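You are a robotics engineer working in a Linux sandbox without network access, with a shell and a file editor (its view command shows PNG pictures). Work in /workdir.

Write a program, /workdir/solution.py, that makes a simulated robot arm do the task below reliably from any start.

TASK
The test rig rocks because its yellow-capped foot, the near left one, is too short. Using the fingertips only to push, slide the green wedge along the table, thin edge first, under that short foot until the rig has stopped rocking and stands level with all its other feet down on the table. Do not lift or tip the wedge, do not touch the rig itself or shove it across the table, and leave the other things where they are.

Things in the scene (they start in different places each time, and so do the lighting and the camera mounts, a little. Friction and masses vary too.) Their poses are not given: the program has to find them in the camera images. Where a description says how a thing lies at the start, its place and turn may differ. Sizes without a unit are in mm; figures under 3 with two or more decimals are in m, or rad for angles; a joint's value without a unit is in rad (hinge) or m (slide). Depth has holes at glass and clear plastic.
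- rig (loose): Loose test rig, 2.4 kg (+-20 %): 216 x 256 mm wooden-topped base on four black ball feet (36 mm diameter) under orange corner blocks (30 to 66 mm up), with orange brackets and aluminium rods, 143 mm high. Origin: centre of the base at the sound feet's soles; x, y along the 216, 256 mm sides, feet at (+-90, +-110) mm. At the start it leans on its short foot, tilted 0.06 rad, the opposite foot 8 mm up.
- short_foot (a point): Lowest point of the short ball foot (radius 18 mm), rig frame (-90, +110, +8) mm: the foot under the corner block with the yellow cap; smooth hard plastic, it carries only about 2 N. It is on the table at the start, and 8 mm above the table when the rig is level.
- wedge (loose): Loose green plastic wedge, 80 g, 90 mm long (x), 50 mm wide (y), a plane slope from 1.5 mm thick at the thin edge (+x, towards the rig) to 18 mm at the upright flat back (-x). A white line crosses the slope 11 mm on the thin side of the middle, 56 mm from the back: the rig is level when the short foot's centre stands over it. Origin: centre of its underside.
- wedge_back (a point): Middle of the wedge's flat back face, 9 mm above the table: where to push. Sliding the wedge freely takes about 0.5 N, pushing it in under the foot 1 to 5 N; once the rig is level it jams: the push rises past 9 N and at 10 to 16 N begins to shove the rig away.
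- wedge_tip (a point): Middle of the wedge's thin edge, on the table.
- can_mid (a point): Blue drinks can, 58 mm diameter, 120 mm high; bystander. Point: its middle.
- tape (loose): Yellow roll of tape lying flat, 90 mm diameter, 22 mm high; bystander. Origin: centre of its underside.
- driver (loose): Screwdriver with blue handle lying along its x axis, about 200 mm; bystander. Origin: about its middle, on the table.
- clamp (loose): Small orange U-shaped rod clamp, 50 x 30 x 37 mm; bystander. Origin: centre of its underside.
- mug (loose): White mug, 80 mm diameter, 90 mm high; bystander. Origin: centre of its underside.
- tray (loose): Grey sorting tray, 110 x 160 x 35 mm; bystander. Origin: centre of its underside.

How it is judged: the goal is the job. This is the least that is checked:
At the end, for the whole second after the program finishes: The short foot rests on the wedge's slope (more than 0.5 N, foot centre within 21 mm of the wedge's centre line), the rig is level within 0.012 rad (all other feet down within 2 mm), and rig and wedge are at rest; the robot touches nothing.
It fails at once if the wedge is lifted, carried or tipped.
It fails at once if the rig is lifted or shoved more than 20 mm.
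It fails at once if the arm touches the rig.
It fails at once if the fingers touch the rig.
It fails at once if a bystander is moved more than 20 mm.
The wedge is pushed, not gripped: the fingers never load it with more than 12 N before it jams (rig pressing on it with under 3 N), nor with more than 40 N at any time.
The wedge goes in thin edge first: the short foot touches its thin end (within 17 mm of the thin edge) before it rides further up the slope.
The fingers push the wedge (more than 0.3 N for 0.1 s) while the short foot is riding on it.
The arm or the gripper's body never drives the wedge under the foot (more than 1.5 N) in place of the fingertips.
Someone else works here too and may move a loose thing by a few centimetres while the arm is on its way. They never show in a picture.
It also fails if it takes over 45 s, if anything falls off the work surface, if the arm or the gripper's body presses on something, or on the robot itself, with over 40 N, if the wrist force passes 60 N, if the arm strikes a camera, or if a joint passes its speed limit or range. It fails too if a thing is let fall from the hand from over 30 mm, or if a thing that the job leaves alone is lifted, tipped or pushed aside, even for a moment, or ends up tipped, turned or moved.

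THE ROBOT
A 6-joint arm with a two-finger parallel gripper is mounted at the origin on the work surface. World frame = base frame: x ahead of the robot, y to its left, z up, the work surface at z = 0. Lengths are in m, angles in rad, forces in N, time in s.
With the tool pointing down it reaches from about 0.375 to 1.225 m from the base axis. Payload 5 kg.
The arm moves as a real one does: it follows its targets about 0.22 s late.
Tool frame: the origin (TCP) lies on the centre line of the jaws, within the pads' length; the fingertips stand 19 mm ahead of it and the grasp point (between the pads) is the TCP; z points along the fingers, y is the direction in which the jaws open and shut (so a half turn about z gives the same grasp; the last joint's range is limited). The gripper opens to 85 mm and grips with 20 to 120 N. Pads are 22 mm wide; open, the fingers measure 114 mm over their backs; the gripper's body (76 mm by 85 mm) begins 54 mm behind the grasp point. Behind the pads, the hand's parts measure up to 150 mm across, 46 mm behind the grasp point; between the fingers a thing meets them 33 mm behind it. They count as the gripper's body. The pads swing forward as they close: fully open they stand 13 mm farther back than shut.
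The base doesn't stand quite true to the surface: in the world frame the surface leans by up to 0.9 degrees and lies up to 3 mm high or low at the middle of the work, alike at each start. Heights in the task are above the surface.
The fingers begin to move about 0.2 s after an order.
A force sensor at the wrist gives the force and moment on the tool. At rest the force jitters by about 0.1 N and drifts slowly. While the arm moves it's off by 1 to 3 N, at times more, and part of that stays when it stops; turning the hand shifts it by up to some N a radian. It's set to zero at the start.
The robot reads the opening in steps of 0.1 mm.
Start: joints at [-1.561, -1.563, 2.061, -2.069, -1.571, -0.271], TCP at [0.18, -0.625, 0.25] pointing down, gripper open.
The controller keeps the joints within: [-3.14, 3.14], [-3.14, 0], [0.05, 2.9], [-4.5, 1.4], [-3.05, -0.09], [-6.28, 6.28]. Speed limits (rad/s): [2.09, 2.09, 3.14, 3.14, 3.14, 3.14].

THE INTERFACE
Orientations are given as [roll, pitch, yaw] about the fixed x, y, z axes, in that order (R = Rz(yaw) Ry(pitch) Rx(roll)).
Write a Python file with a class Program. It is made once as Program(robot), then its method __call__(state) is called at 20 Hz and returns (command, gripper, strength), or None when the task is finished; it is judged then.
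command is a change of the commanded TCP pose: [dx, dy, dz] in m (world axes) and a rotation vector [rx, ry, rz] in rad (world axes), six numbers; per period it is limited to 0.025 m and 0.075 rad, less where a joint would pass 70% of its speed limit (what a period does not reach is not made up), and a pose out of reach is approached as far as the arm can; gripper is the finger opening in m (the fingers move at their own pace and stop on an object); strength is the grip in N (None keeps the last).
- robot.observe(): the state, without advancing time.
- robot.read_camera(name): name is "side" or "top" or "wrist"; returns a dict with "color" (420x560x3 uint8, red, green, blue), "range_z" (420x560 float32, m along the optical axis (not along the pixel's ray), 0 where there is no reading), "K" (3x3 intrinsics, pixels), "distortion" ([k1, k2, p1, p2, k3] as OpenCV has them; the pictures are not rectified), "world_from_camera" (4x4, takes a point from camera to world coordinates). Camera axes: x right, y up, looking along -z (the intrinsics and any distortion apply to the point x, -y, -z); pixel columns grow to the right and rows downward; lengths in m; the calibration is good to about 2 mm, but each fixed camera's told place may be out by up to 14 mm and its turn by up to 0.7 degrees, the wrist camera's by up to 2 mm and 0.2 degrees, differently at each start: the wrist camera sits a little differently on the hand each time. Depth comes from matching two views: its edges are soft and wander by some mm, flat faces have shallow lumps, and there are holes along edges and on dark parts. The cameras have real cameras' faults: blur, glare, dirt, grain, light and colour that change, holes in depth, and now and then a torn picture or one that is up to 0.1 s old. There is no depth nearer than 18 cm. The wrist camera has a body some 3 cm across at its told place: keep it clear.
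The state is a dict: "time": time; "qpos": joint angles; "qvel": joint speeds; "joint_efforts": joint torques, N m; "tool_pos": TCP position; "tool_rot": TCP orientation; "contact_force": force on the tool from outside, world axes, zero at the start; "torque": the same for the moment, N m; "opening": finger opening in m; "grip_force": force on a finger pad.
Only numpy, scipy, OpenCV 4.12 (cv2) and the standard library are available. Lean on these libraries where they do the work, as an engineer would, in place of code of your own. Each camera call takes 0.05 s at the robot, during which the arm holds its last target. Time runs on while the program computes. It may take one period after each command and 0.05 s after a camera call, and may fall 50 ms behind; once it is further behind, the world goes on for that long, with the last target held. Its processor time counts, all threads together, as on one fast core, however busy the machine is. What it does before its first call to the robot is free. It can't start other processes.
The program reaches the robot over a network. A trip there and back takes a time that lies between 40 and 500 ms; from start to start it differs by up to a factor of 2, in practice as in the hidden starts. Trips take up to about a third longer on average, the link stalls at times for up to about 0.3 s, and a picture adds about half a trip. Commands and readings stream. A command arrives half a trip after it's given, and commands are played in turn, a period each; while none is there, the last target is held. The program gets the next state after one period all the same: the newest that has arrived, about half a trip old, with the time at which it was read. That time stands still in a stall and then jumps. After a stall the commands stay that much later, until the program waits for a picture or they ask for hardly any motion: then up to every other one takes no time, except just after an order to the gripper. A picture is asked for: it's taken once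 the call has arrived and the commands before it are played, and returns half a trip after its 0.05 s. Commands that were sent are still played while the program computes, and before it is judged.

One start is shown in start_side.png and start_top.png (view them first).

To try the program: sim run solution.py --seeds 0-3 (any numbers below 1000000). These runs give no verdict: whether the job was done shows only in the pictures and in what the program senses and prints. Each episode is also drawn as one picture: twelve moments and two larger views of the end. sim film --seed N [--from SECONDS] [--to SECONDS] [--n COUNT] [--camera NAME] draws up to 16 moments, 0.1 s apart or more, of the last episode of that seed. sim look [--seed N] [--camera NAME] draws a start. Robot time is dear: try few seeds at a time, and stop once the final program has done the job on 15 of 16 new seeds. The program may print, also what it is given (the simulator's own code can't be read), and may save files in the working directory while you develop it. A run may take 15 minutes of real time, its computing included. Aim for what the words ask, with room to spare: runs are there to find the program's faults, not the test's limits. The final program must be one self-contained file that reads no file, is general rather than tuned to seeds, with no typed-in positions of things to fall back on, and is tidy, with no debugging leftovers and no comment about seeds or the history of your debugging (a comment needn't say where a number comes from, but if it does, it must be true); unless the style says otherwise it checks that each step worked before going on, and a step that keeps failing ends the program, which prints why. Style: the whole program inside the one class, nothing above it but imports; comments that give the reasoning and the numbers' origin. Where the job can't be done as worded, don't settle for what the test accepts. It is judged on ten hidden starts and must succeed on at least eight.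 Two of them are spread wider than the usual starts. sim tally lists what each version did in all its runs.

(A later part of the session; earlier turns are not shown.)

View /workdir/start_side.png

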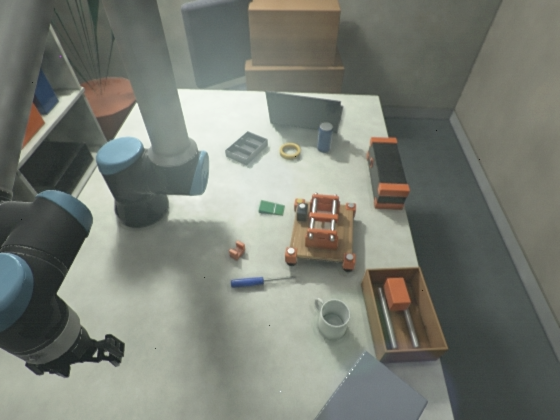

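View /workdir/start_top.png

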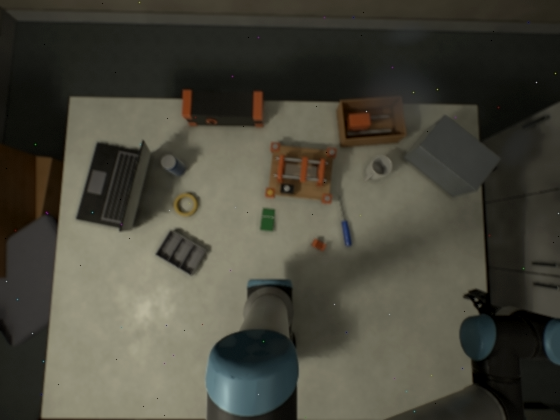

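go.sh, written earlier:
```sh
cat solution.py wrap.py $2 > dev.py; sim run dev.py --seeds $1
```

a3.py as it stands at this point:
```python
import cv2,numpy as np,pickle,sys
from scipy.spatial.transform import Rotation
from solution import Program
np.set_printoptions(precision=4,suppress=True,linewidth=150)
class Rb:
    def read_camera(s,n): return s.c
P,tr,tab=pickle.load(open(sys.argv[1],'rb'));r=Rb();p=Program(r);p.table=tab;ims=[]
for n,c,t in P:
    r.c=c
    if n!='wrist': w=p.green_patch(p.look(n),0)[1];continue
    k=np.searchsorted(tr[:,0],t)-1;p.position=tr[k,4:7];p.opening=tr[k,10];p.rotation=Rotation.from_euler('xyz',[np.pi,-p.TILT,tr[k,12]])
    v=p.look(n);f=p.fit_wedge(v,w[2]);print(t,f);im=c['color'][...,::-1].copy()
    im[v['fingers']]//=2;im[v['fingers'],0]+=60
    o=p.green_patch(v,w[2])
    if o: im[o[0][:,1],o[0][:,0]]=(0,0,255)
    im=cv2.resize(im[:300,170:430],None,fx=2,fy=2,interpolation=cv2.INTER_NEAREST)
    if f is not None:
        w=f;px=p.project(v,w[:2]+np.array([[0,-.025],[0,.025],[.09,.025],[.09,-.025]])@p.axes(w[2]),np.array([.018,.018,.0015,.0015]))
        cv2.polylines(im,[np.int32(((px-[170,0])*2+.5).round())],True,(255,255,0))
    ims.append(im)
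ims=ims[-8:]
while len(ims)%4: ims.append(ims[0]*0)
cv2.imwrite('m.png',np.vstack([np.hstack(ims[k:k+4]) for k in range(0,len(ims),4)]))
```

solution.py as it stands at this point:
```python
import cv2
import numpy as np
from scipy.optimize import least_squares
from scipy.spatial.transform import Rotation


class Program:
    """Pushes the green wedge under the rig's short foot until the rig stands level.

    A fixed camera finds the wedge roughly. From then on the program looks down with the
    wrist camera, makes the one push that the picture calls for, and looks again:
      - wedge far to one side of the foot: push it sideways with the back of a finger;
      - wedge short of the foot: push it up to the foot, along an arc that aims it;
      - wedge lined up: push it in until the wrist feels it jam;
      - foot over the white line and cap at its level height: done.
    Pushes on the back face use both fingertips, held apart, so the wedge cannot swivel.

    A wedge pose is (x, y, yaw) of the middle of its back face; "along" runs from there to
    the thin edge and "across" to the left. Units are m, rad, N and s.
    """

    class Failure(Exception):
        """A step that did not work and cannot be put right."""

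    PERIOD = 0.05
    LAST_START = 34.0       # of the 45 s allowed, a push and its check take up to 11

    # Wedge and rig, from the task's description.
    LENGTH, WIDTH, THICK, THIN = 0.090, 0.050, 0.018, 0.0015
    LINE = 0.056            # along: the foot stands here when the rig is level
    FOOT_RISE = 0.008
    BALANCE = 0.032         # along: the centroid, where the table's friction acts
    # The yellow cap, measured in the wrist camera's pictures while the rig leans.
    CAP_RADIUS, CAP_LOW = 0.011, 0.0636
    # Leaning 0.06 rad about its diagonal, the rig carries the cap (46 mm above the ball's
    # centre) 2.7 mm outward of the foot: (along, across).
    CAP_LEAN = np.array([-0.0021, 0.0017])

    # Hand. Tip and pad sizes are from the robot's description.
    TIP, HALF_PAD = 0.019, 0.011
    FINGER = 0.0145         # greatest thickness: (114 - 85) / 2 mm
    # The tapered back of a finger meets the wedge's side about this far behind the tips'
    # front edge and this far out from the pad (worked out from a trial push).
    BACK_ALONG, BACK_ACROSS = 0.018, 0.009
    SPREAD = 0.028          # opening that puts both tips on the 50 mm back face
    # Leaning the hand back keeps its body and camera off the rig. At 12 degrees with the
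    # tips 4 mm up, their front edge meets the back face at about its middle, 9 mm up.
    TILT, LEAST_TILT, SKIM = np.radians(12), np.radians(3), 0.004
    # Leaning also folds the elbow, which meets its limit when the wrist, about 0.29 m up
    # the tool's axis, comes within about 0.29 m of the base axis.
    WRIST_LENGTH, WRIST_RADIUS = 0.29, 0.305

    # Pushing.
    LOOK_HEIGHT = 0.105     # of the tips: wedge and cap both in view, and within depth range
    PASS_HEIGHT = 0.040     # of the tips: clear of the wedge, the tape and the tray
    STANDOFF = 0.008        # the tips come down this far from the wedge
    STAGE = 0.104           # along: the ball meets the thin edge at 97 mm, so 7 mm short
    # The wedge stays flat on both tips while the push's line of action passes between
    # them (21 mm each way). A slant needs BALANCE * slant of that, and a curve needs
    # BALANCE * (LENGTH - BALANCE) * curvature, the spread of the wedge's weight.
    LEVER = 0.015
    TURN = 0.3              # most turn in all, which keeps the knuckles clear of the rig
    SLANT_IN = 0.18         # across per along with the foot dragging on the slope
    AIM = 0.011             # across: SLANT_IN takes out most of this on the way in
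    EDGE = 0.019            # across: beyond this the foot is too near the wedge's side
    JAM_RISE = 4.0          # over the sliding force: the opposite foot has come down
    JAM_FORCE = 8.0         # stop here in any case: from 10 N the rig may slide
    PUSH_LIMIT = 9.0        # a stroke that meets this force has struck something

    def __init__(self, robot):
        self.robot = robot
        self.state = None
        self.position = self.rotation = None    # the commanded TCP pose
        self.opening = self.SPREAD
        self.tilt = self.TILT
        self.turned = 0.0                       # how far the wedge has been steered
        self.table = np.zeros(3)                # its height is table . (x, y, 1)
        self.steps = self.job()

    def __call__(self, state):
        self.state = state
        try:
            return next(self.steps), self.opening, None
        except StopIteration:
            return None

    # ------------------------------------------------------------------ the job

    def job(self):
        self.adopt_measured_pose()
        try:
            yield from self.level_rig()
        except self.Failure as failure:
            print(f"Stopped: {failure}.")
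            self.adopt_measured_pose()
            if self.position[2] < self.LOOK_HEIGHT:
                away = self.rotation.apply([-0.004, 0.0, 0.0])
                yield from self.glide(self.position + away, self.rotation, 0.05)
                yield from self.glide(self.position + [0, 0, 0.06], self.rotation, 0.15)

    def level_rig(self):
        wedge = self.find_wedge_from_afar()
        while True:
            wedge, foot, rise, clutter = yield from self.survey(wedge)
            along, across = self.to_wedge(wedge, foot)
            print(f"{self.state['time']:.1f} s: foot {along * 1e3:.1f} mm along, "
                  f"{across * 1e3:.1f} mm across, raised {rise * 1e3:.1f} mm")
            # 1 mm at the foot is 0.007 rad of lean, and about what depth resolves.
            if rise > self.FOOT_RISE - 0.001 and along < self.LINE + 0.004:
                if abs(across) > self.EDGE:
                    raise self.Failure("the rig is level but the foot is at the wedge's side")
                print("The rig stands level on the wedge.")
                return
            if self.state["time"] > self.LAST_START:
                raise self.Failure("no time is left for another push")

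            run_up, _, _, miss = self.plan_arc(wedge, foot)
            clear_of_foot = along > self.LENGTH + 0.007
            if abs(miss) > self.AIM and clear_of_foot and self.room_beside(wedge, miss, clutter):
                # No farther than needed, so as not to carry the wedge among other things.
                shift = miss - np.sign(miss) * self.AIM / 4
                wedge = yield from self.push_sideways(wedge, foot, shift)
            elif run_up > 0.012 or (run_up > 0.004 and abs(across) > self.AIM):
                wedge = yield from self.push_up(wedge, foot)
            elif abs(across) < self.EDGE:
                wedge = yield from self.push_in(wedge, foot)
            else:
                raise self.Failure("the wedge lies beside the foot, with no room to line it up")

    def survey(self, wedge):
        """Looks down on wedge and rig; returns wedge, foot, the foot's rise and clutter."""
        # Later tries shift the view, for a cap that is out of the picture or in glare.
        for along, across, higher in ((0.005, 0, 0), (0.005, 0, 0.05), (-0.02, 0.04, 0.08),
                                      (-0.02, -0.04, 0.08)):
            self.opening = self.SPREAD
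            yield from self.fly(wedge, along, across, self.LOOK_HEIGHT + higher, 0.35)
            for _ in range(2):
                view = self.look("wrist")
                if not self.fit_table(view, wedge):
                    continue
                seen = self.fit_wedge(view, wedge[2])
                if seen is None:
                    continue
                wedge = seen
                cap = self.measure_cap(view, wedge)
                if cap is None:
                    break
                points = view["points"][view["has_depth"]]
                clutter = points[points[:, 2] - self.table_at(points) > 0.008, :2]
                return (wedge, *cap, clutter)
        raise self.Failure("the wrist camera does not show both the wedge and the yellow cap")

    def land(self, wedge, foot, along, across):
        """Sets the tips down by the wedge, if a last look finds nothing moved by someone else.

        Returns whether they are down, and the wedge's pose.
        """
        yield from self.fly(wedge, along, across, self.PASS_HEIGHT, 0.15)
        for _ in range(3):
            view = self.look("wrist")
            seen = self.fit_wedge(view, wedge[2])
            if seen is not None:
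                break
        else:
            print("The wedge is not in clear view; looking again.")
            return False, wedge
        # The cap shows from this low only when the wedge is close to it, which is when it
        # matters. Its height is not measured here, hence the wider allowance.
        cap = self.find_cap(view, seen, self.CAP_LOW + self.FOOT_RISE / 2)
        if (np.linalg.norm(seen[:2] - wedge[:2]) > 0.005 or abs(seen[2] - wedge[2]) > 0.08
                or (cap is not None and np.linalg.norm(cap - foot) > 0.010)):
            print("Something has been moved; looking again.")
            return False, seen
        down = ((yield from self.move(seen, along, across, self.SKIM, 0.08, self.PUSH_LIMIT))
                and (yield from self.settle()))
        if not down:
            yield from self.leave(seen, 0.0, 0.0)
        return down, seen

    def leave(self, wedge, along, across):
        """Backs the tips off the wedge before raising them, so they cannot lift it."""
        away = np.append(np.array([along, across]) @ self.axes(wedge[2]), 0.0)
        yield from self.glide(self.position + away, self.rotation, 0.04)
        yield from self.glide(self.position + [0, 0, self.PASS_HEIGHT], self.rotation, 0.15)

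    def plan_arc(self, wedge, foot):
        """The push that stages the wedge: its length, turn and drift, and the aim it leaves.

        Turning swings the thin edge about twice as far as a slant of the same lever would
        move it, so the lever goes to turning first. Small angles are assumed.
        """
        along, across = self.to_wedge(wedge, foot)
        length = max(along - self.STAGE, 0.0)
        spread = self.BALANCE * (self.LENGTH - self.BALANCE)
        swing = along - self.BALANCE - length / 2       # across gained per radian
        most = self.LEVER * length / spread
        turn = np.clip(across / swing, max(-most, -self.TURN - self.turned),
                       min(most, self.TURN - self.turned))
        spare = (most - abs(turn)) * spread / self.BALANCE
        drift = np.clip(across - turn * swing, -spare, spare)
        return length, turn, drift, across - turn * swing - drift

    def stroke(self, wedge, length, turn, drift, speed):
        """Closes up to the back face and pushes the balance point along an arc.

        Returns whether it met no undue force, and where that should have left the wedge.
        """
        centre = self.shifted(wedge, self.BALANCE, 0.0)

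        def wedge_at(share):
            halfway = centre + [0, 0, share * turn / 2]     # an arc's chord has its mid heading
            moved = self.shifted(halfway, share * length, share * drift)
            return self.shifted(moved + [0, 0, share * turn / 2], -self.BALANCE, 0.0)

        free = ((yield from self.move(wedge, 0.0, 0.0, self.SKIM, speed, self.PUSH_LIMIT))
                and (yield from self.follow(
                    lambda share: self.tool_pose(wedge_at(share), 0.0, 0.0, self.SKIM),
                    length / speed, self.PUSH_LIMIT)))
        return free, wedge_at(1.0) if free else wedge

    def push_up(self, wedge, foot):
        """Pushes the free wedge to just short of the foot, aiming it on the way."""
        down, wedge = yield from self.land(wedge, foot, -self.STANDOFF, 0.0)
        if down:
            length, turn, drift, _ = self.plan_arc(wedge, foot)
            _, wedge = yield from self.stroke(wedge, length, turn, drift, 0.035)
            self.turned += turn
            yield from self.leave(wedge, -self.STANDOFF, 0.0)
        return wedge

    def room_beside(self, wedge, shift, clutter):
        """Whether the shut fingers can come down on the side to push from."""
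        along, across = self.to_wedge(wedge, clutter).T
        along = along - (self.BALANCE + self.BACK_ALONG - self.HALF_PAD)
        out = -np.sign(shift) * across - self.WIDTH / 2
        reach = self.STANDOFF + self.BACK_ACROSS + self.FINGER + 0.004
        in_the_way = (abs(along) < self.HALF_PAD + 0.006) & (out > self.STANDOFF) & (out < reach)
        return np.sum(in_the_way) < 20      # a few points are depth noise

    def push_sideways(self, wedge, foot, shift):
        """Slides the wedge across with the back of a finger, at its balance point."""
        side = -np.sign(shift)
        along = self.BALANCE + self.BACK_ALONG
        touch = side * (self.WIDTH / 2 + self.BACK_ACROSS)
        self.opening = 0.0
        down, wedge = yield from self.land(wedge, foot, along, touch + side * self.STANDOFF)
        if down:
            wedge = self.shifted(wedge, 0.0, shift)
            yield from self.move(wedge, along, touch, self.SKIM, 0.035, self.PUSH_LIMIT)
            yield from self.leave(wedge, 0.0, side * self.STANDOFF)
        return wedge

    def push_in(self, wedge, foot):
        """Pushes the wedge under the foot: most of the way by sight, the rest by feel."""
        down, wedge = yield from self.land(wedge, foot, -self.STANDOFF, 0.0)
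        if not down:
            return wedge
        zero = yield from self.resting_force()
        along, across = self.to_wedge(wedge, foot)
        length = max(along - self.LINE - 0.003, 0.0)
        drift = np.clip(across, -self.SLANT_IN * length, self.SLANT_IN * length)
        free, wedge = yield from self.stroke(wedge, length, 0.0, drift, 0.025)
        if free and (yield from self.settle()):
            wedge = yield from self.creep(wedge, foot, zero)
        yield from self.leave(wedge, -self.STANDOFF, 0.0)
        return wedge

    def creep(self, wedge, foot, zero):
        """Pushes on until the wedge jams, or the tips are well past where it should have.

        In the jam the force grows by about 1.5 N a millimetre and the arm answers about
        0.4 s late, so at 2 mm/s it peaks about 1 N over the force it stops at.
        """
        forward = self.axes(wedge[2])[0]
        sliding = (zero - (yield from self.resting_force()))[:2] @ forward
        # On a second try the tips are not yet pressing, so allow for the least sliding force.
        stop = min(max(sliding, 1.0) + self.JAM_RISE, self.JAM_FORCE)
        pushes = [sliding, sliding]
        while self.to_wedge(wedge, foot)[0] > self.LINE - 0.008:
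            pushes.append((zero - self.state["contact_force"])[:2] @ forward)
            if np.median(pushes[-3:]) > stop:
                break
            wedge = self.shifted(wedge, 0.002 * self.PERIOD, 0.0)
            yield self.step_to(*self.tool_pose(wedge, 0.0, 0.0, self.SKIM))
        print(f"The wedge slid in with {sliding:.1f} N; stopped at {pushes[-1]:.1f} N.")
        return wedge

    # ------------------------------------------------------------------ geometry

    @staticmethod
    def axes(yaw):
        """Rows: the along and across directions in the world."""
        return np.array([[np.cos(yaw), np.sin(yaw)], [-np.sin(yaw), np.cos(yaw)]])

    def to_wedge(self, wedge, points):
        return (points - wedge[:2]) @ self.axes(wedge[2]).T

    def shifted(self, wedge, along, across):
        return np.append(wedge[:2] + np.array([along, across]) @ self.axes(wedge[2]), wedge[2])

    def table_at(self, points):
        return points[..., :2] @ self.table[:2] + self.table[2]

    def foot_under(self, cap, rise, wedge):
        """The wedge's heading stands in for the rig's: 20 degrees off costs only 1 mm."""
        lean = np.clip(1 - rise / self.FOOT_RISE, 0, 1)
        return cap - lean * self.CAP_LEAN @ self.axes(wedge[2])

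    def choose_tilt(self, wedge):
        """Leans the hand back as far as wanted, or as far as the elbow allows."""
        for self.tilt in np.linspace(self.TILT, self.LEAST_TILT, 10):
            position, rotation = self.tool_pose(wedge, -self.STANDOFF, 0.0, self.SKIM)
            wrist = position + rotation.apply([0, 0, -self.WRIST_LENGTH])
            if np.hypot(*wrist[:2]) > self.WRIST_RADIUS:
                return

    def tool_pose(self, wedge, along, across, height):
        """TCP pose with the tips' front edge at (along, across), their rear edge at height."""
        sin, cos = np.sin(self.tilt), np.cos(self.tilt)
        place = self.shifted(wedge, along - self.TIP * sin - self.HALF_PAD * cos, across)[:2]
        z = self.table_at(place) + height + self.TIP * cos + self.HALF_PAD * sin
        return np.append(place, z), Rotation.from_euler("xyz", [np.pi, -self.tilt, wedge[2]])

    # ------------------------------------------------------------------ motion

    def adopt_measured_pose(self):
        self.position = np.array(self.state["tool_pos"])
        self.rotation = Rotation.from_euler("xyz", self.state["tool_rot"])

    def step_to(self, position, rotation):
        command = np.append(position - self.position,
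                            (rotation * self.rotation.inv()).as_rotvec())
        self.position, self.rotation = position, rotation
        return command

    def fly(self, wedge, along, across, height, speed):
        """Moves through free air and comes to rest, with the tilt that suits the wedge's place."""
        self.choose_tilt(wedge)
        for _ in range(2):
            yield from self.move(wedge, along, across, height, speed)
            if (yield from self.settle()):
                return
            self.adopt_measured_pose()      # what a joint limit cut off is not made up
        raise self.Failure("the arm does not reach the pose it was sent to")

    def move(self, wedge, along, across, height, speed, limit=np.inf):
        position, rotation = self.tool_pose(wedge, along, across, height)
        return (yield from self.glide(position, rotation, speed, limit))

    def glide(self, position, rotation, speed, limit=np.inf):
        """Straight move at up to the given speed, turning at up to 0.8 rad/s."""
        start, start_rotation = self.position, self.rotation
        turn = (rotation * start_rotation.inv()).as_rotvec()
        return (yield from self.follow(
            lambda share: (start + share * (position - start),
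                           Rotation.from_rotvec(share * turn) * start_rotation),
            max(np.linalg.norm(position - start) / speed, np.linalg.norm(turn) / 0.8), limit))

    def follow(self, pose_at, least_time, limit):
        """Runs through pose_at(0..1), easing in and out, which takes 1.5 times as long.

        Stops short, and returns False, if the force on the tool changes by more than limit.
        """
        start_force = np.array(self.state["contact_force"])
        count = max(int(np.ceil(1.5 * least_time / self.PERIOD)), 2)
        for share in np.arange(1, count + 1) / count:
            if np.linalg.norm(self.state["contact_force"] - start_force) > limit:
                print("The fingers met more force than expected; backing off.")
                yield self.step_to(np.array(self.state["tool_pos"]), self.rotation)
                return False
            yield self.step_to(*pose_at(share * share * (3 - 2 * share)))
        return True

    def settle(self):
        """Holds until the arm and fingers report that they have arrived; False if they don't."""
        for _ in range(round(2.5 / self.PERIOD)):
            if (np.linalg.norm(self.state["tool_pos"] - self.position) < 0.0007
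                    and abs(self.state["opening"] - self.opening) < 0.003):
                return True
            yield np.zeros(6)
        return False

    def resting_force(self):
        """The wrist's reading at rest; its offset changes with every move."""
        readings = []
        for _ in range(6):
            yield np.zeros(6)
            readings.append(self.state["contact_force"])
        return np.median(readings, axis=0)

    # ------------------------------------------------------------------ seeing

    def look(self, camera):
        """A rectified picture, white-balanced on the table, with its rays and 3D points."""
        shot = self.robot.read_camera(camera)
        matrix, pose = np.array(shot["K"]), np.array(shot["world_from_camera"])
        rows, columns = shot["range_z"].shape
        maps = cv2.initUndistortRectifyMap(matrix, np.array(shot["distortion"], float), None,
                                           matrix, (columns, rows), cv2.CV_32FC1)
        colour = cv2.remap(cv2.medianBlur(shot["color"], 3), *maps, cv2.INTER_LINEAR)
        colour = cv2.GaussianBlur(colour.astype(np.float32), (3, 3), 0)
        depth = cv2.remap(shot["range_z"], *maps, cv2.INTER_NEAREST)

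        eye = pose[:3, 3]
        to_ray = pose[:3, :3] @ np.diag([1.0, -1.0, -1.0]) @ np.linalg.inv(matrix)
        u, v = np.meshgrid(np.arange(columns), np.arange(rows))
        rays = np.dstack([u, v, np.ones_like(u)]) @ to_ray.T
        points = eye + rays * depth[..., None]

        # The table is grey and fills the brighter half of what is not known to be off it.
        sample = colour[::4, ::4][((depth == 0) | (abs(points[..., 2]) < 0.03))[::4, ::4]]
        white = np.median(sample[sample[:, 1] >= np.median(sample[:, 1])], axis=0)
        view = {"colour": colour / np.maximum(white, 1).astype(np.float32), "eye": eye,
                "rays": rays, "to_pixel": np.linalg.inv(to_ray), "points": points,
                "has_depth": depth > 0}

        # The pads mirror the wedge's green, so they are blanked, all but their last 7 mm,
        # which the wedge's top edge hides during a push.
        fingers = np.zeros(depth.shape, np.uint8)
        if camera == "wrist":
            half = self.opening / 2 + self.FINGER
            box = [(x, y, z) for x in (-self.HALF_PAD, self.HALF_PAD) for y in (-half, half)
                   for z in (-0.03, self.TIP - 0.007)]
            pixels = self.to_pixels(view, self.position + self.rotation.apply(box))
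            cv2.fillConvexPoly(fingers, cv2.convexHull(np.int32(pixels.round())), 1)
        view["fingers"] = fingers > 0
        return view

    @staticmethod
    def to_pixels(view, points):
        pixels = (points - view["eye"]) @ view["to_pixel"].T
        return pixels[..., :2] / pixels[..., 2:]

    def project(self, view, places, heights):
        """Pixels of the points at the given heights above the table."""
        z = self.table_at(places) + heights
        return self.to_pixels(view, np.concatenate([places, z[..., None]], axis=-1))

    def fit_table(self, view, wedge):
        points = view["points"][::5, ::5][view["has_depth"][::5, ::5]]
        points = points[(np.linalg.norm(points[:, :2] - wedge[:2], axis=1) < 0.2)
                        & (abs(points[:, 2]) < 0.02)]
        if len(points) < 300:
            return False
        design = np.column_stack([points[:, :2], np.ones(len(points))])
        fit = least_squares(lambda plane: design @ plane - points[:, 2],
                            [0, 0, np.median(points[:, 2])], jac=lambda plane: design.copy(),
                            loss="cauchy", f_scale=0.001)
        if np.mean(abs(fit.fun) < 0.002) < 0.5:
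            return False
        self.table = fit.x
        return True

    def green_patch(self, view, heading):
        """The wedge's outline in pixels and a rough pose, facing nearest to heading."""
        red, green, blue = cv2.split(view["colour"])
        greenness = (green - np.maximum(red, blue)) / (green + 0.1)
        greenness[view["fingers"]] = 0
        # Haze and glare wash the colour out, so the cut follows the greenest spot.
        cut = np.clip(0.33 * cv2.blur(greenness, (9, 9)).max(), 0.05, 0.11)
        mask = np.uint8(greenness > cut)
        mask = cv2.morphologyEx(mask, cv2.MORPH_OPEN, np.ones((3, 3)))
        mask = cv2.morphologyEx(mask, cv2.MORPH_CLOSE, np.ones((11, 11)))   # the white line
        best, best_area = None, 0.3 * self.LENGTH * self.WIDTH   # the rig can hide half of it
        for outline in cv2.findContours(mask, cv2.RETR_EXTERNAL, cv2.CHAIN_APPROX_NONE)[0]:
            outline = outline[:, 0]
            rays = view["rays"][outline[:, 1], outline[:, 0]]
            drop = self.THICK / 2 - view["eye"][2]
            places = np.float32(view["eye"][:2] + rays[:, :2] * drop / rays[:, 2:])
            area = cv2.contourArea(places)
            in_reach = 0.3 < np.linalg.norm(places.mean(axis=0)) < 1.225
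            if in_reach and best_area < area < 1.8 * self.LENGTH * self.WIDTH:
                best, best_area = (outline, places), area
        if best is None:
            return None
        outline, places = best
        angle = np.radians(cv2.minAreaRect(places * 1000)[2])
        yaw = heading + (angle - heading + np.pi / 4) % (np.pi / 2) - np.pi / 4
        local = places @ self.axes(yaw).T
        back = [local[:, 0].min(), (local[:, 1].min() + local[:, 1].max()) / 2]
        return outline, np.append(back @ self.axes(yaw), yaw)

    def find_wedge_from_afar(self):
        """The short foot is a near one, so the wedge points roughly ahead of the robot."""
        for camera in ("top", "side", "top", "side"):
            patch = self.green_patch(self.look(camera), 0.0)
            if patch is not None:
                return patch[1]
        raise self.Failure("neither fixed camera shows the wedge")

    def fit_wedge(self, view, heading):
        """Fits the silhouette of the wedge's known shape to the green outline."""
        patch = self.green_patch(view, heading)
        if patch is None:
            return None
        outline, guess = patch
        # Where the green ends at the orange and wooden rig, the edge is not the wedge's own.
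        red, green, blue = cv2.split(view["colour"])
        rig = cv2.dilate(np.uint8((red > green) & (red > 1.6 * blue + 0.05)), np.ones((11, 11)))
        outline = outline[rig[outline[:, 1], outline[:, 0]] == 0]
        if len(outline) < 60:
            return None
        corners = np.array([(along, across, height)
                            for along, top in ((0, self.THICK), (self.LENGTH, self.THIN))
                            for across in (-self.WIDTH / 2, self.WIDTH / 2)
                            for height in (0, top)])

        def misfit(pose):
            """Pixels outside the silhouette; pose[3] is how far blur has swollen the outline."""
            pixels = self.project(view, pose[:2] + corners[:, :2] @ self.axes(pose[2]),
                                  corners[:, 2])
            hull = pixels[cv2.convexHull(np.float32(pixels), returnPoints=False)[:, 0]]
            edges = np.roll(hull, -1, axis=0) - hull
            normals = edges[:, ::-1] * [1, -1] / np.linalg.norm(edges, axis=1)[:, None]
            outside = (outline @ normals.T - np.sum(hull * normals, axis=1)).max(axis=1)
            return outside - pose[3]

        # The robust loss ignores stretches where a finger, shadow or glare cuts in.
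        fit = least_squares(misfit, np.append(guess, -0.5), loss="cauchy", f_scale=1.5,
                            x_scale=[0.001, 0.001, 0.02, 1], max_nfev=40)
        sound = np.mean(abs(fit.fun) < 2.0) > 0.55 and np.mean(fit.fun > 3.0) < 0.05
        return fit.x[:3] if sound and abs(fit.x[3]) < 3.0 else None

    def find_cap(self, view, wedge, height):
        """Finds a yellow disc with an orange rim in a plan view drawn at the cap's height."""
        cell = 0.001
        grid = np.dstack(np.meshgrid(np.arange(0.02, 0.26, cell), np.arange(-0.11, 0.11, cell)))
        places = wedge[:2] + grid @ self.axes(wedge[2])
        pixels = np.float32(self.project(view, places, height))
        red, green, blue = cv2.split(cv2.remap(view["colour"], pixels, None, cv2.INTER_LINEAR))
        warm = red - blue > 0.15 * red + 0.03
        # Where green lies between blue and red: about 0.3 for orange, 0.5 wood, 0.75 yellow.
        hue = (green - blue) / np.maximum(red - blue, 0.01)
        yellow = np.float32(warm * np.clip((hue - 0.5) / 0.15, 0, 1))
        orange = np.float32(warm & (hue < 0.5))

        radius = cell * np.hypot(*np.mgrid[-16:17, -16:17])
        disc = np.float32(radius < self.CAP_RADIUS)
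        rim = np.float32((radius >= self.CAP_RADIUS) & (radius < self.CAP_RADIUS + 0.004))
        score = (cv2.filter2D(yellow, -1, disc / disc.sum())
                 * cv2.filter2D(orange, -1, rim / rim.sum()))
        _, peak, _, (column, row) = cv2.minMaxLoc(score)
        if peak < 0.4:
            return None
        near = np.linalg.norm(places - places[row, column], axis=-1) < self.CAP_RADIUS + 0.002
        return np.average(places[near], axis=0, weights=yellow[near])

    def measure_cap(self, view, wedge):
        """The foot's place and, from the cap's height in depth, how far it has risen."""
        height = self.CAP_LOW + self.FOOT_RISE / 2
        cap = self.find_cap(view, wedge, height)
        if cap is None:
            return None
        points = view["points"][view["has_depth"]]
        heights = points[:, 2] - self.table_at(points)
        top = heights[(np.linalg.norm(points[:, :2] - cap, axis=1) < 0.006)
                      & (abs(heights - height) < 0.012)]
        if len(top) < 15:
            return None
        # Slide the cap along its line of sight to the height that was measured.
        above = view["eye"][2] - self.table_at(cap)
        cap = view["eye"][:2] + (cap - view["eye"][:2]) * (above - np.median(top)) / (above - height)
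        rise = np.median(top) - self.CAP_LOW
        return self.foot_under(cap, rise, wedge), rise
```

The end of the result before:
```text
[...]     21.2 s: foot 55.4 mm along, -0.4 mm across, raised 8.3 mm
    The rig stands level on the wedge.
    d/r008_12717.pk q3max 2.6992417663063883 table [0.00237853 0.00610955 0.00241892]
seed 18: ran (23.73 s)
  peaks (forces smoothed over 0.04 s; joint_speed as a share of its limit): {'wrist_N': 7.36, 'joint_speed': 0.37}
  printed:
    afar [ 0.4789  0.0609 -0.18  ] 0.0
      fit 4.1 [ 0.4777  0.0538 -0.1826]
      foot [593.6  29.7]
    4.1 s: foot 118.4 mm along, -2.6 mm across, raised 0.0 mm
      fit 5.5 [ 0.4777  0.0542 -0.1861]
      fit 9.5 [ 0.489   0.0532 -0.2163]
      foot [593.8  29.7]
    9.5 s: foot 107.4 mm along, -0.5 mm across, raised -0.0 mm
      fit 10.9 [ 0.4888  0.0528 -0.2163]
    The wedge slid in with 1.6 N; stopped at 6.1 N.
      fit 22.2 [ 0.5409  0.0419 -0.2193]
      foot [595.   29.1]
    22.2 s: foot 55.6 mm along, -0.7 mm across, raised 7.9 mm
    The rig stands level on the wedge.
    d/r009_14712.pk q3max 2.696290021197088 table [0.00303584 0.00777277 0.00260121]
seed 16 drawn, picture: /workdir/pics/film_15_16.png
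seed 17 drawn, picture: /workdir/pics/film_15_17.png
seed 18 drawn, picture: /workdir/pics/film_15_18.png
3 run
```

```bash
cd /workdir; python3 - <<'E'
s=open('solution.py').read()
def rep(a,b):
    global s
    assert s.count(a)==1,a
    s=s.replace(a,b)
def between(a,b,new):
    global s
    i=s.index(a);j=s.index(b,i);s=s[:i]+new+s[j:]
between("    def land(","    def leave(",'''    def land(self, wedge, foot, along, across):
        """Sets the tips down by the wedge, watching for things moved by someone else.

        Returns whether they are down and ready to push, and the wedge's pose.
        """
        yield from self.fly(wedge, along, across, self.PASS_HEIGHT, 0.15)
        unmoved, wedge = self.recheck(wedge, foot)
        if not unmoved:
            return False, wedge
        ready = ((yield from self.move(wedge, along, across, self.SKIM, 0.08, self.PUSH_LIMIT))
                 and (yield from self.settle()))
        # Down here the fingers crowd the picture, so the pose from above is the one kept.
        if ready and self.recheck(wedge, foot)[0]:
            return True, wedge
        yield from self.leave(wedge, 0.0, 0.0)
        return False, wedge

    def recheck(self, wedge, foot):
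        """Whether wedge and foot are still where they were seen, and the wedge's pose."""
        for _ in range(2):
            view = self.look("wrist")
            seen = self.fit_wedge(view, wedge[2])
            if seen is not None:
                break
        else:
            # Glare can spoil one viewpoint for good: once a new survey has been made, go by it.
            self.blind_looks += 1
            print("The wedge is not in clear view.")
            return self.blind_looks > 1, wedge
        # The cap shows from this low only when the wedge is close to it, which is when it
        # matters most. Its height is not measured here, hence the wider allowance.
        cap = self.find_cap(view, seen, self.CAP_LOW + self.FOOT_RISE / 2)
        moved = (np.linalg.norm(seen[:2] - wedge[:2]) > 0.006 or abs(seen[2] - wedge[2]) > 0.1
                 or (cap is not None and np.linalg.norm(cap - foot) > 0.012))
        if moved:
            print("Something has been moved; looking again.")
        return not moved, seen

''')
rep('''        self.turned = 0.0 ''','''        self.blind_looks = 0
        self.turned = 0.0 ''')
open('solution.py','w').write(s)
E
cat > knockL.py <<'E'
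    def level_rig(s):
        w=Base.find_wedge_from_afar(s)
        w,foot,rise,cl=yield from s.survey(w)
        w=yield from s.push_sideways(w,foot,0.032)
        s.find_wedge_from_afar=lambda: w
        yield from Base.level_rig(s)
E
sed 's/0.032/-0.032/' knockL.py > knockR.py
cat > stale.py <<'E'
    n=0
    def survey(s,w):
        w,foot,rise,cl=yield from Base.survey(s,w)
        s.n+=1
        if s.n==1: w=w+[0.02,-0.02,0.1]
        if s.n==3: foot=foot+[0.0,0.0]
        return w,foot,rise,cl
E
sh go.sh 18 knockL.py; sh go.sh 6 knockR.py; sh go.sh 14 stale.py
```

```text
seed 18: ran (40.25 s)
  peaks (forces smoothed over 0.04 s; joint_speed as a share of its limit): {'wrist_N': 7.23, 'joint_speed': 0.37}
  printed:
      fit 4.1 [ 0.4777  0.0538 -0.1826]
      foot [593.6  29.7]
      fit 5.8 [ 0.4784  0.0549 -0.1988]
      fit 7.2 [ 0.4784  0.055  -0.1975]
      fit 10.8 [ 0.4837  0.0825 -0.2   ]
      foot [593.5  30.1]
    10.8 s: foot 118.1 mm along, -29.6 mm across, raised -0.1 mm
      fit 12.5 None
      fit 12.5 None
    The wedge is not in clear view.
      fit 13.9 [ 0.4834  0.0824 -0.1979]
      foot [593.6  30. ]
    13.9 s: foot 118.3 mm along, -29.7 mm across, raised -0.1 mm
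      fit 15.5 None
      fit 15.5 None
    The wedge is not in clear view.
      fit 17.1 [ 0.4837  0.0832 -0.205 ]
      fit 20.2 [ 0.4804  0.0676 -0.1968]
      foot [593.7  29.8]
    20.2 s: foot 118.5 mm along, -14.9 mm across, raised -0.2 mm
      fit 21.6 [ 0.4805  0.0678 -0.1987]
      fit 22.9 [ 0.4803  0.0676 -0.1962]
      fit 25.7 [ 0.4922  0.0674 -0.2985]
      foot [593.6  29.9]
    25.7 s: foot 108.0 mm along, -6.0 mm across, raised -0.0 mm
      fit 27.2 [ 0.4923  0.0679 -0.3087]
      fit 28.5 [ 0.4918  0.0679 -0.3036]
    The wedge slid in with 1.9 N; stopped at 6.3 N.
      fit 38.7 [ 0.5423  0.0472 -0.3195]
      foot [595.   29.2]
    38.7 s: foot 55.7 mm along, -0.4 mm across, raised 8.1 mm
    The rig stands level on the wedge.
    d/r011_2766.pk q3max 2.68612405588675 table [0.00332929 0.00752626 0.00241333]
seed 18 drawn, picture: /workdir/pics/film_16_18.png
1 run
seed 6: ran (28.06 s)
  peaks (forces smoothed over 0.04 s; joint_speed as a share of its limit): {'wrist_N': 8.16, 'joint_speed': 0.41}
  printed:
      fit 4.1 [ 0.4411  0.1002 -0.127 ]
      foot [558.5  86.3]
      fit 5.7 [ 0.4411  0.1002 -0.1211]
      fit 7.0 None
      fit 7.0 None
    The wedge is not in clear view.
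      fit 8.9 [ 0.4407  0.0996 -0.1153]
      foot [558.4  86.4]
    8.9 s: foot 118.4 mm along, 0.4 mm across, raised 0.3 mm
      fit 10.2 [ 0.4411  0.1002 -0.1284]
      fit 11.6 [ 0.4409  0.1004 -0.1271]
      fit 14.5 [ 0.4527  0.0984 -0.1109]
      foot [558.6  86.5]
    14.5 s: foot 106.5 mm along, -0.1 mm across, raised 0.3 mm
      fit 16.0 [ 0.4529  0.0987 -0.1126]
      fit 17.3 [ 0.4527  0.0985 -0.1113]
    The wedge slid in with 2.3 N; stopped at 6.3 N.
      fit 26.5 [ 0.5036  0.0926 -0.1317]
      foot [559.8  86. ]
    26.5 s: foot 56.7 mm along, 0.8 mm across, raised 8.4 mm
    The rig stands level on the wedge.
    d/r012_46789.pk q3max 2.7457996492974823 table [0.00160113 0.00863355 0.00237033]
seed 6 drawn, picture: /workdir/pics/film_17_6.png
1 run
seed 14: ran (27.36 s)
  peaks (forces smoothed over 0.04 s; joint_speed as a share of its limit): {'wrist_N': 7.45, 'joint_speed': 0.31}
  printed:
    afar [ 0.4328 -0.0252  0.2761] 0.0
      fit 3.7 [ 0.4383 -0.035   0.25  ]
      foot [567.2  -8.8]
    3.7 s: foot 118.1 mm along, 6.1 mm across, raised -0.1 mm
      fit 5.3 [ 0.4385 -0.0354  0.2527]
    Something has been moved; looking again.
      fit 6.6 [ 0.4382 -0.0354  0.2539]
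      foot [567.3  -8.8]
    6.6 s: foot 131.6 mm along, -6.7 mm across, raised -0.1 mm
      fit 8.1 [ 0.4383 -0.0355  0.2569]
      fit 9.6 [ 0.4381 -0.0354  0.2549]
      fit 13.1 [ 0.4618 -0.0276  0.1816]
      foot [567.3  -8.8]
    13.1 s: foot 107.2 mm along, -0.5 mm across, raised -0.0 mm
      fit 14.6 [ 0.4622 -0.0278  0.185 ]
      fit 16.0 [ 0.4621 -0.0276  0.1829]
    The wedge slid in with 1.8 N; stopped at 6.1 N.
      fit 25.7 [ 0.5128 -0.018   0.1744]
      foot [568.5  -9.1]
    25.7 s: foot 56.4 mm along, -0.9 mm across, raised 8.1 mm
    The rig stands level on the wedge.
    d/r013_88624.pk q3max 2.7664799294766316 table [0.00276469 0.00878357 0.00166413]
seed 14 drawn, picture: /workdir/pics/film_18_14.png
1 run
```

```bash
cd /workdir; sed -i 's/ims=ims\[-8:\]/ims=ims[int(sys.argv[2]):][:8]/' a3.py; python3 a3.py d/r011* 1 >/dev/null; cp m.png m2.png; python3 a3.py d/r012* 0 >/dev/null; python3 -c "
import cv2,numpy as np
cv2.imwrite('m.png',np.vstack([cv2.imread('m2.png'),cv2.imread('m.png')[:600]]))"
```

View /workdir/m.png

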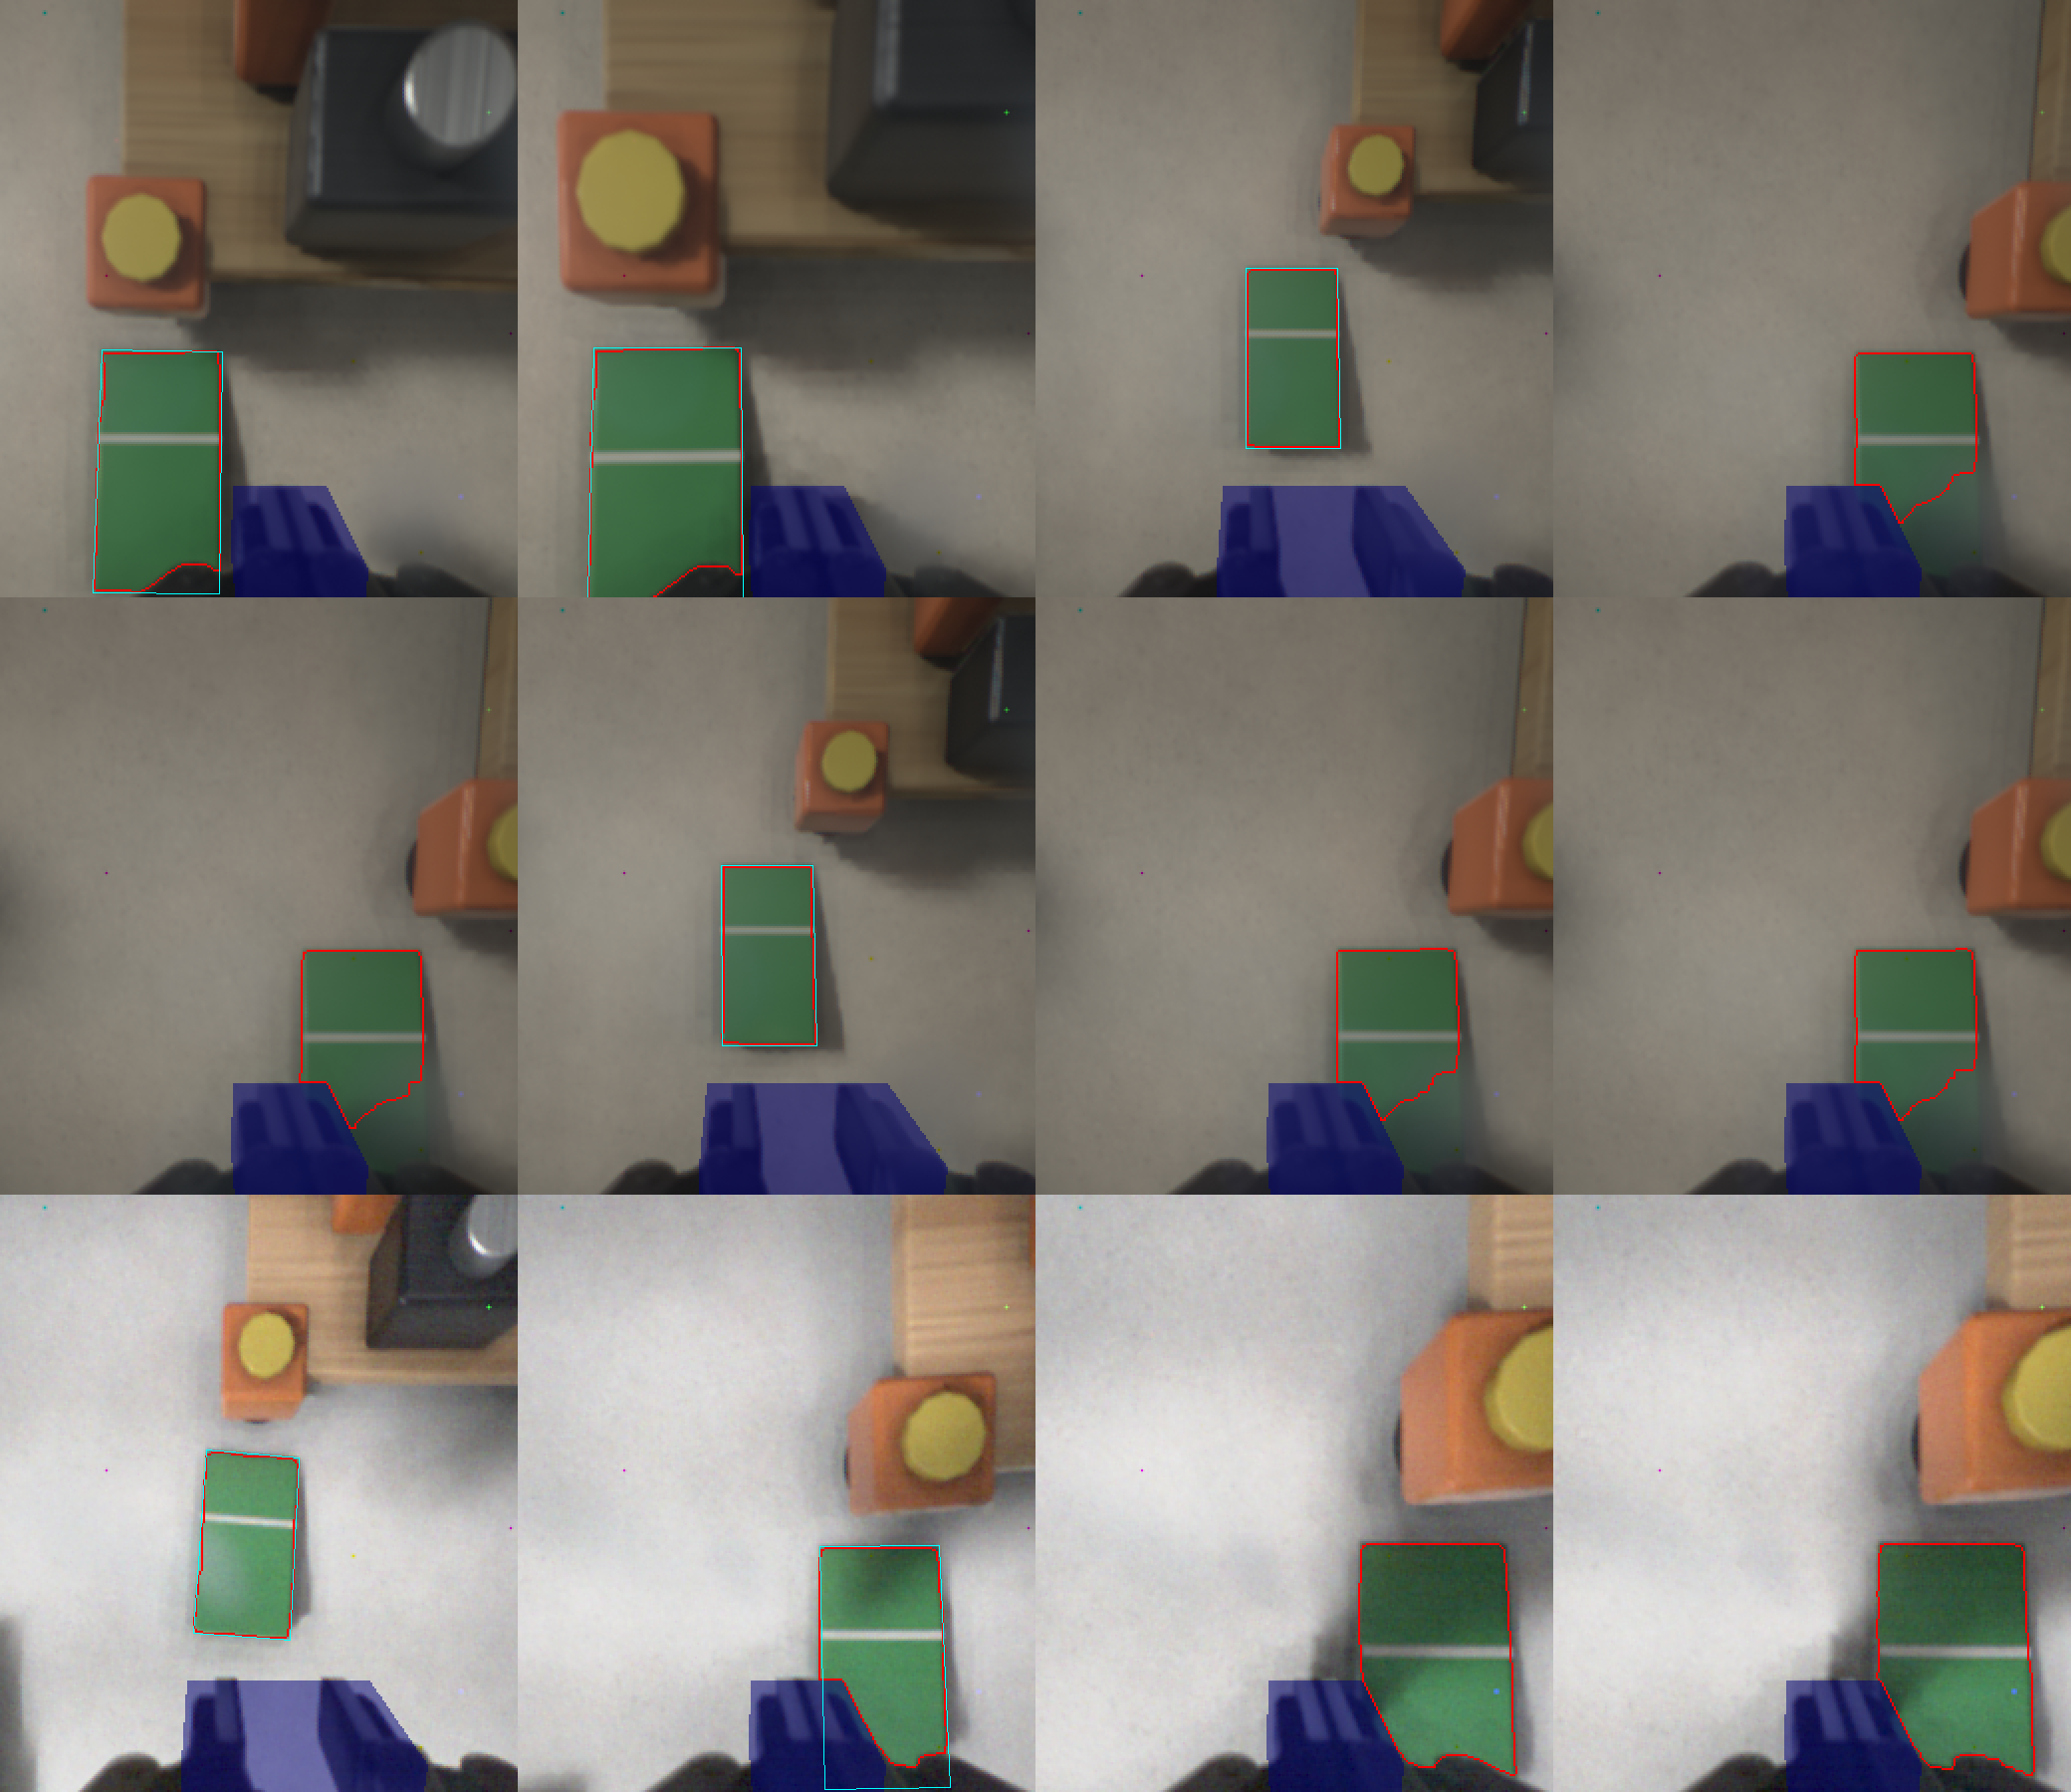

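```bash
cd /workdir; python3 - <<'E'
s=open('solution.py').read()
def rep(a,b):
    global s
    assert s.count(a)==1,a
    s=s.replace(a,b)
def between(a,b,new):
    global s
    i=s.index(a);j=s.index(b,i);s=s[:i]+new+s[j:]
between("        # The pads mirror the wedge's green","    @staticmethod\n    def to_pixels",'''        # From the fingertips down, the wrist's picture is mostly hand, and the pads mirror
        # the wedge's green.
        view["hand_row"] = rows
        if camera == "wrist":
            tips = self.position + self.rotation.apply([self.HALF_PAD, 0.0, self.TIP])
            view["hand_row"] = int(self.to_pixels(view, tips)[1])
        return view

''')
rep('greenness[view["fingers"]] = 0','greenness[view["hand_row"]:] = 0')
rep('''        """The wedge's outline in pixels and a rough pose, facing nearest to heading."""''',
'''        """The wedge's outline in pixels and two rough poses, facing nearest to heading.

        Either end may be hidden, so one pose goes by the back and one by the thin edge.
        """''')
rep('''        back = [local[:, 0].min(), (local[:, 1].min() + local[:, 1].max()) / 2]
        return outline, np.append(back @ self.axes(yaw), yaw)
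''','''        (back, right), (front, left) = local.min(axis=0), local.max(axis=0)
        return outline, [self.shifted(np.array([0, 0, yaw]), along, (left + right) / 2)
                         for along in (back, front - self.LENGTH)]
''')
rep("return patch[1]","return np.mean(patch[1], axis=0)")
between("        outline, guess = patch","        if len(outline) < 60",'''        outline, guesses = patch
        # Where the green ends at the hand or at the orange and wooden rig, the edge is not
        # the wedge's own.
        red, green, blue = cv2.split(view["colour"])
        cover = np.uint8((red > green) & (red > 1.6 * blue + 0.05))
        cover[view["hand_row"] + 2:] = 1
        cover = cv2.dilate(cover, np.ones((11, 11)))
        outline = outline[cover[outline[:, 1], outline[:, 0]] == 0]
''')
between("        # The robust loss ignores","        sound =",'''        # The robust loss ignores stretches where dirt on the lens or glare cuts in.
        fit = min((least_squares(misfit, np.append(guess, -0.5), loss="cauchy", f_scale=1.5,
                                 x_scale=[0.001, 0.001, 0.02, 1], max_nfev=30)
                   for guess in guesses), key=lambda result: result.cost)
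''')
rep("0.018, 0.009\n","0.018, 0.007\n")
rep("(worked out from a trial push)","(worked out from trial pushes)")
rep("along - self.LINE - 0.003, 0.0","along - self.LINE - 0.002, 0.0")
rep("LAST_START = 34.0       # of the 45 s allowed, a push and its check take up to 11","LAST_START = 32.0       # of the 45 s allowed, going in and checking take about 13")
open('solution.py','w').write(s)
E
cat > a6.py <<'E'
import cv2,numpy as np,pickle,sys,glob,time
from scipy.spatial.transform import Rotation
from solution import Program
np.set_printoptions(precision=1,suppress=True,linewidth=150)
class Rb:
    def read_camera(s,n): return s.c
for fn in sorted(glob.glob(sys.argv[1])):
    P,tr,tab=pickle.load(open(fn,'rb'));r=Rb();p=Program(r);p.table=tab;out=[];tt=0
    for n,c,t in P:
        r.c=c
        if n!='wrist': w=p.find_wedge_from_afar();continue
        k=np.searchsorted(tr[:,0],t)-1;p.position=tr[k,4:7];p.opening=tr[k,10];p.rotation=Rotation.from_euler('xyz',[np.pi,-p.TILT,tr[k,12]])
        t0=time.process_time();v=p.look(n);f=p.fit_wedge(v,w[2]);tt=max(tt,time.process_time()-t0)
        if f is not None:w=f
        out.append('NONE' if f is None else '%.1f,%.1f,%.1f'%(f[0]*1e3,f[1]*1e3,np.degrees(f[2])))
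    print(fn[2:6],v['hand_row'],'%.2fs'%tt,' | '.join(out))
E
OMP_NUM_THREADS=1 python3 a6.py 'd/r*'
```

```text
r000 238 0.07s 459.6,103.2,-4.8 | 459.6,103.1,-4.8 | 508.0,115.3,-4.6 | 508.0,115.1,-4.9 | 549.3,112.3,-4.9 | 549.4,112.2,-4.9 | 549.5,112.3,-4.9
r001 239 0.06s 485.7,161.7,-21.2 | 485.6,161.4,-21.3 | 512.8,159.8,-20.7 | 512.9,159.7,-21.1 | 560.4,139.9,-21.3
r002 239 0.05s 429.6,95.4,10.8 | 429.5,95.7,10.5 | 466.1,109.4,10.6 | 466.3,109.5,10.6 | 516.5,120.5,9.9
r003 239 0.06s 486.8,46.3,-3.2 | 486.7,46.3,-3.4 | 518.7,48.0,-3.2 | 518.3,47.6,-3.4 | 569.8,45.3,-3.3
r004 239 0.06s 463.4,91.6,-17.0 | 463.4,91.8,-17.3 | 512.1,81.6,-17.1 | 512.1,81.7,-17.3 | 560.9,66.6,-17.2
r005 239 0.05s 469.2,159.8,-21.6 | 469.2,159.9,-21.8 | 511.1,143.7,-21.8 | 510.7,143.5,-22.0 | 561.8,124.2,-22.0
r006 239 0.06s 376.8,239.4,-17.5 | 377.7,239.4,-17.4 | 392.3,269.8,-29.3 | 392.3,269.3,-29.3 | 423.4,266.9,-29.3 | 423.6,266.5,-29.4 | 471.6,247.2,-30.4
r007 239 0.04s 376.8,239.4,-17.5 | 377.0,239.1,-17.4 | 410.9,225.2,-2.5 | 410.9,224.6,-2.1 | 464.0,223.8,-2.2
r008 239 0.05s 477.6,65.7,-1.8 | 477.6,65.8,-2.0 | 522.4,63.9,-0.7 | 521.8,64.1,-1.0 | 572.6,63.6,-1.0
r009 239 0.05s 477.7,53.7,-10.5 | 477.7,54.2,-10.7 | 489.0,53.2,-12.4 | 488.8,52.8,-12.4 | 540.9,41.9,-12.6
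r010 239 0.05s 446.0,63.0,2.5 | 445.9,63.5,1.9 | 473.8,62.4,7.5 | 473.8,62.2,7.7 | 525.6,70.5,6.3
r011 239 0.06s 477.7,53.7,-10.5 | 477.9,54.3,-10.8 | 478.2,54.1,-10.6 | 483.7,82.5,-11.5 | 483.7,82.8,-11.3 | 483.8,83.2,-11.5 | 483.4,82.4,-11.3 | 483.5,82.4,-10.9 | 483.6,82.5,-11.0 | 483.6,83.1,-11.7 | 480.4,67.6,-11.3 | 480.5,67.8,-11.4 | 480.3,67.6,-11.2 | 492.2,67.4,-17.1 | 492.3,67.9,-17.7 | 491.8,67.9,-17.4 | 542.3,47.2,-18.3
r012 239 0.05s 441.1,100.2,-7.3 | 440.7,99.9,-6.7 | 441.1,99.7,-6.7 | 441.2,99.9,-6.9 | 440.7,99.6,-6.6 | 441.1,100.2,-7.4 | 440.9,100.4,-7.3 | 452.7,98.4,-6.4 | 452.9,98.7,-6.5 | 452.7,98.5,-6.4 | 503.6,92.6,-7.5
r013 239 0.05s 438.3,-35.1,14.3 | 438.6,-35.4,14.5 | 438.2,-35.4,14.5 | 438.4,-35.5,14.7 | 438.1,-35.4,14.6 | 461.8,-27.6,10.4 | 462.2,-27.8,10.6 | 462.1,-27.7,10.5 | 512.8,-18.0,10.0
```

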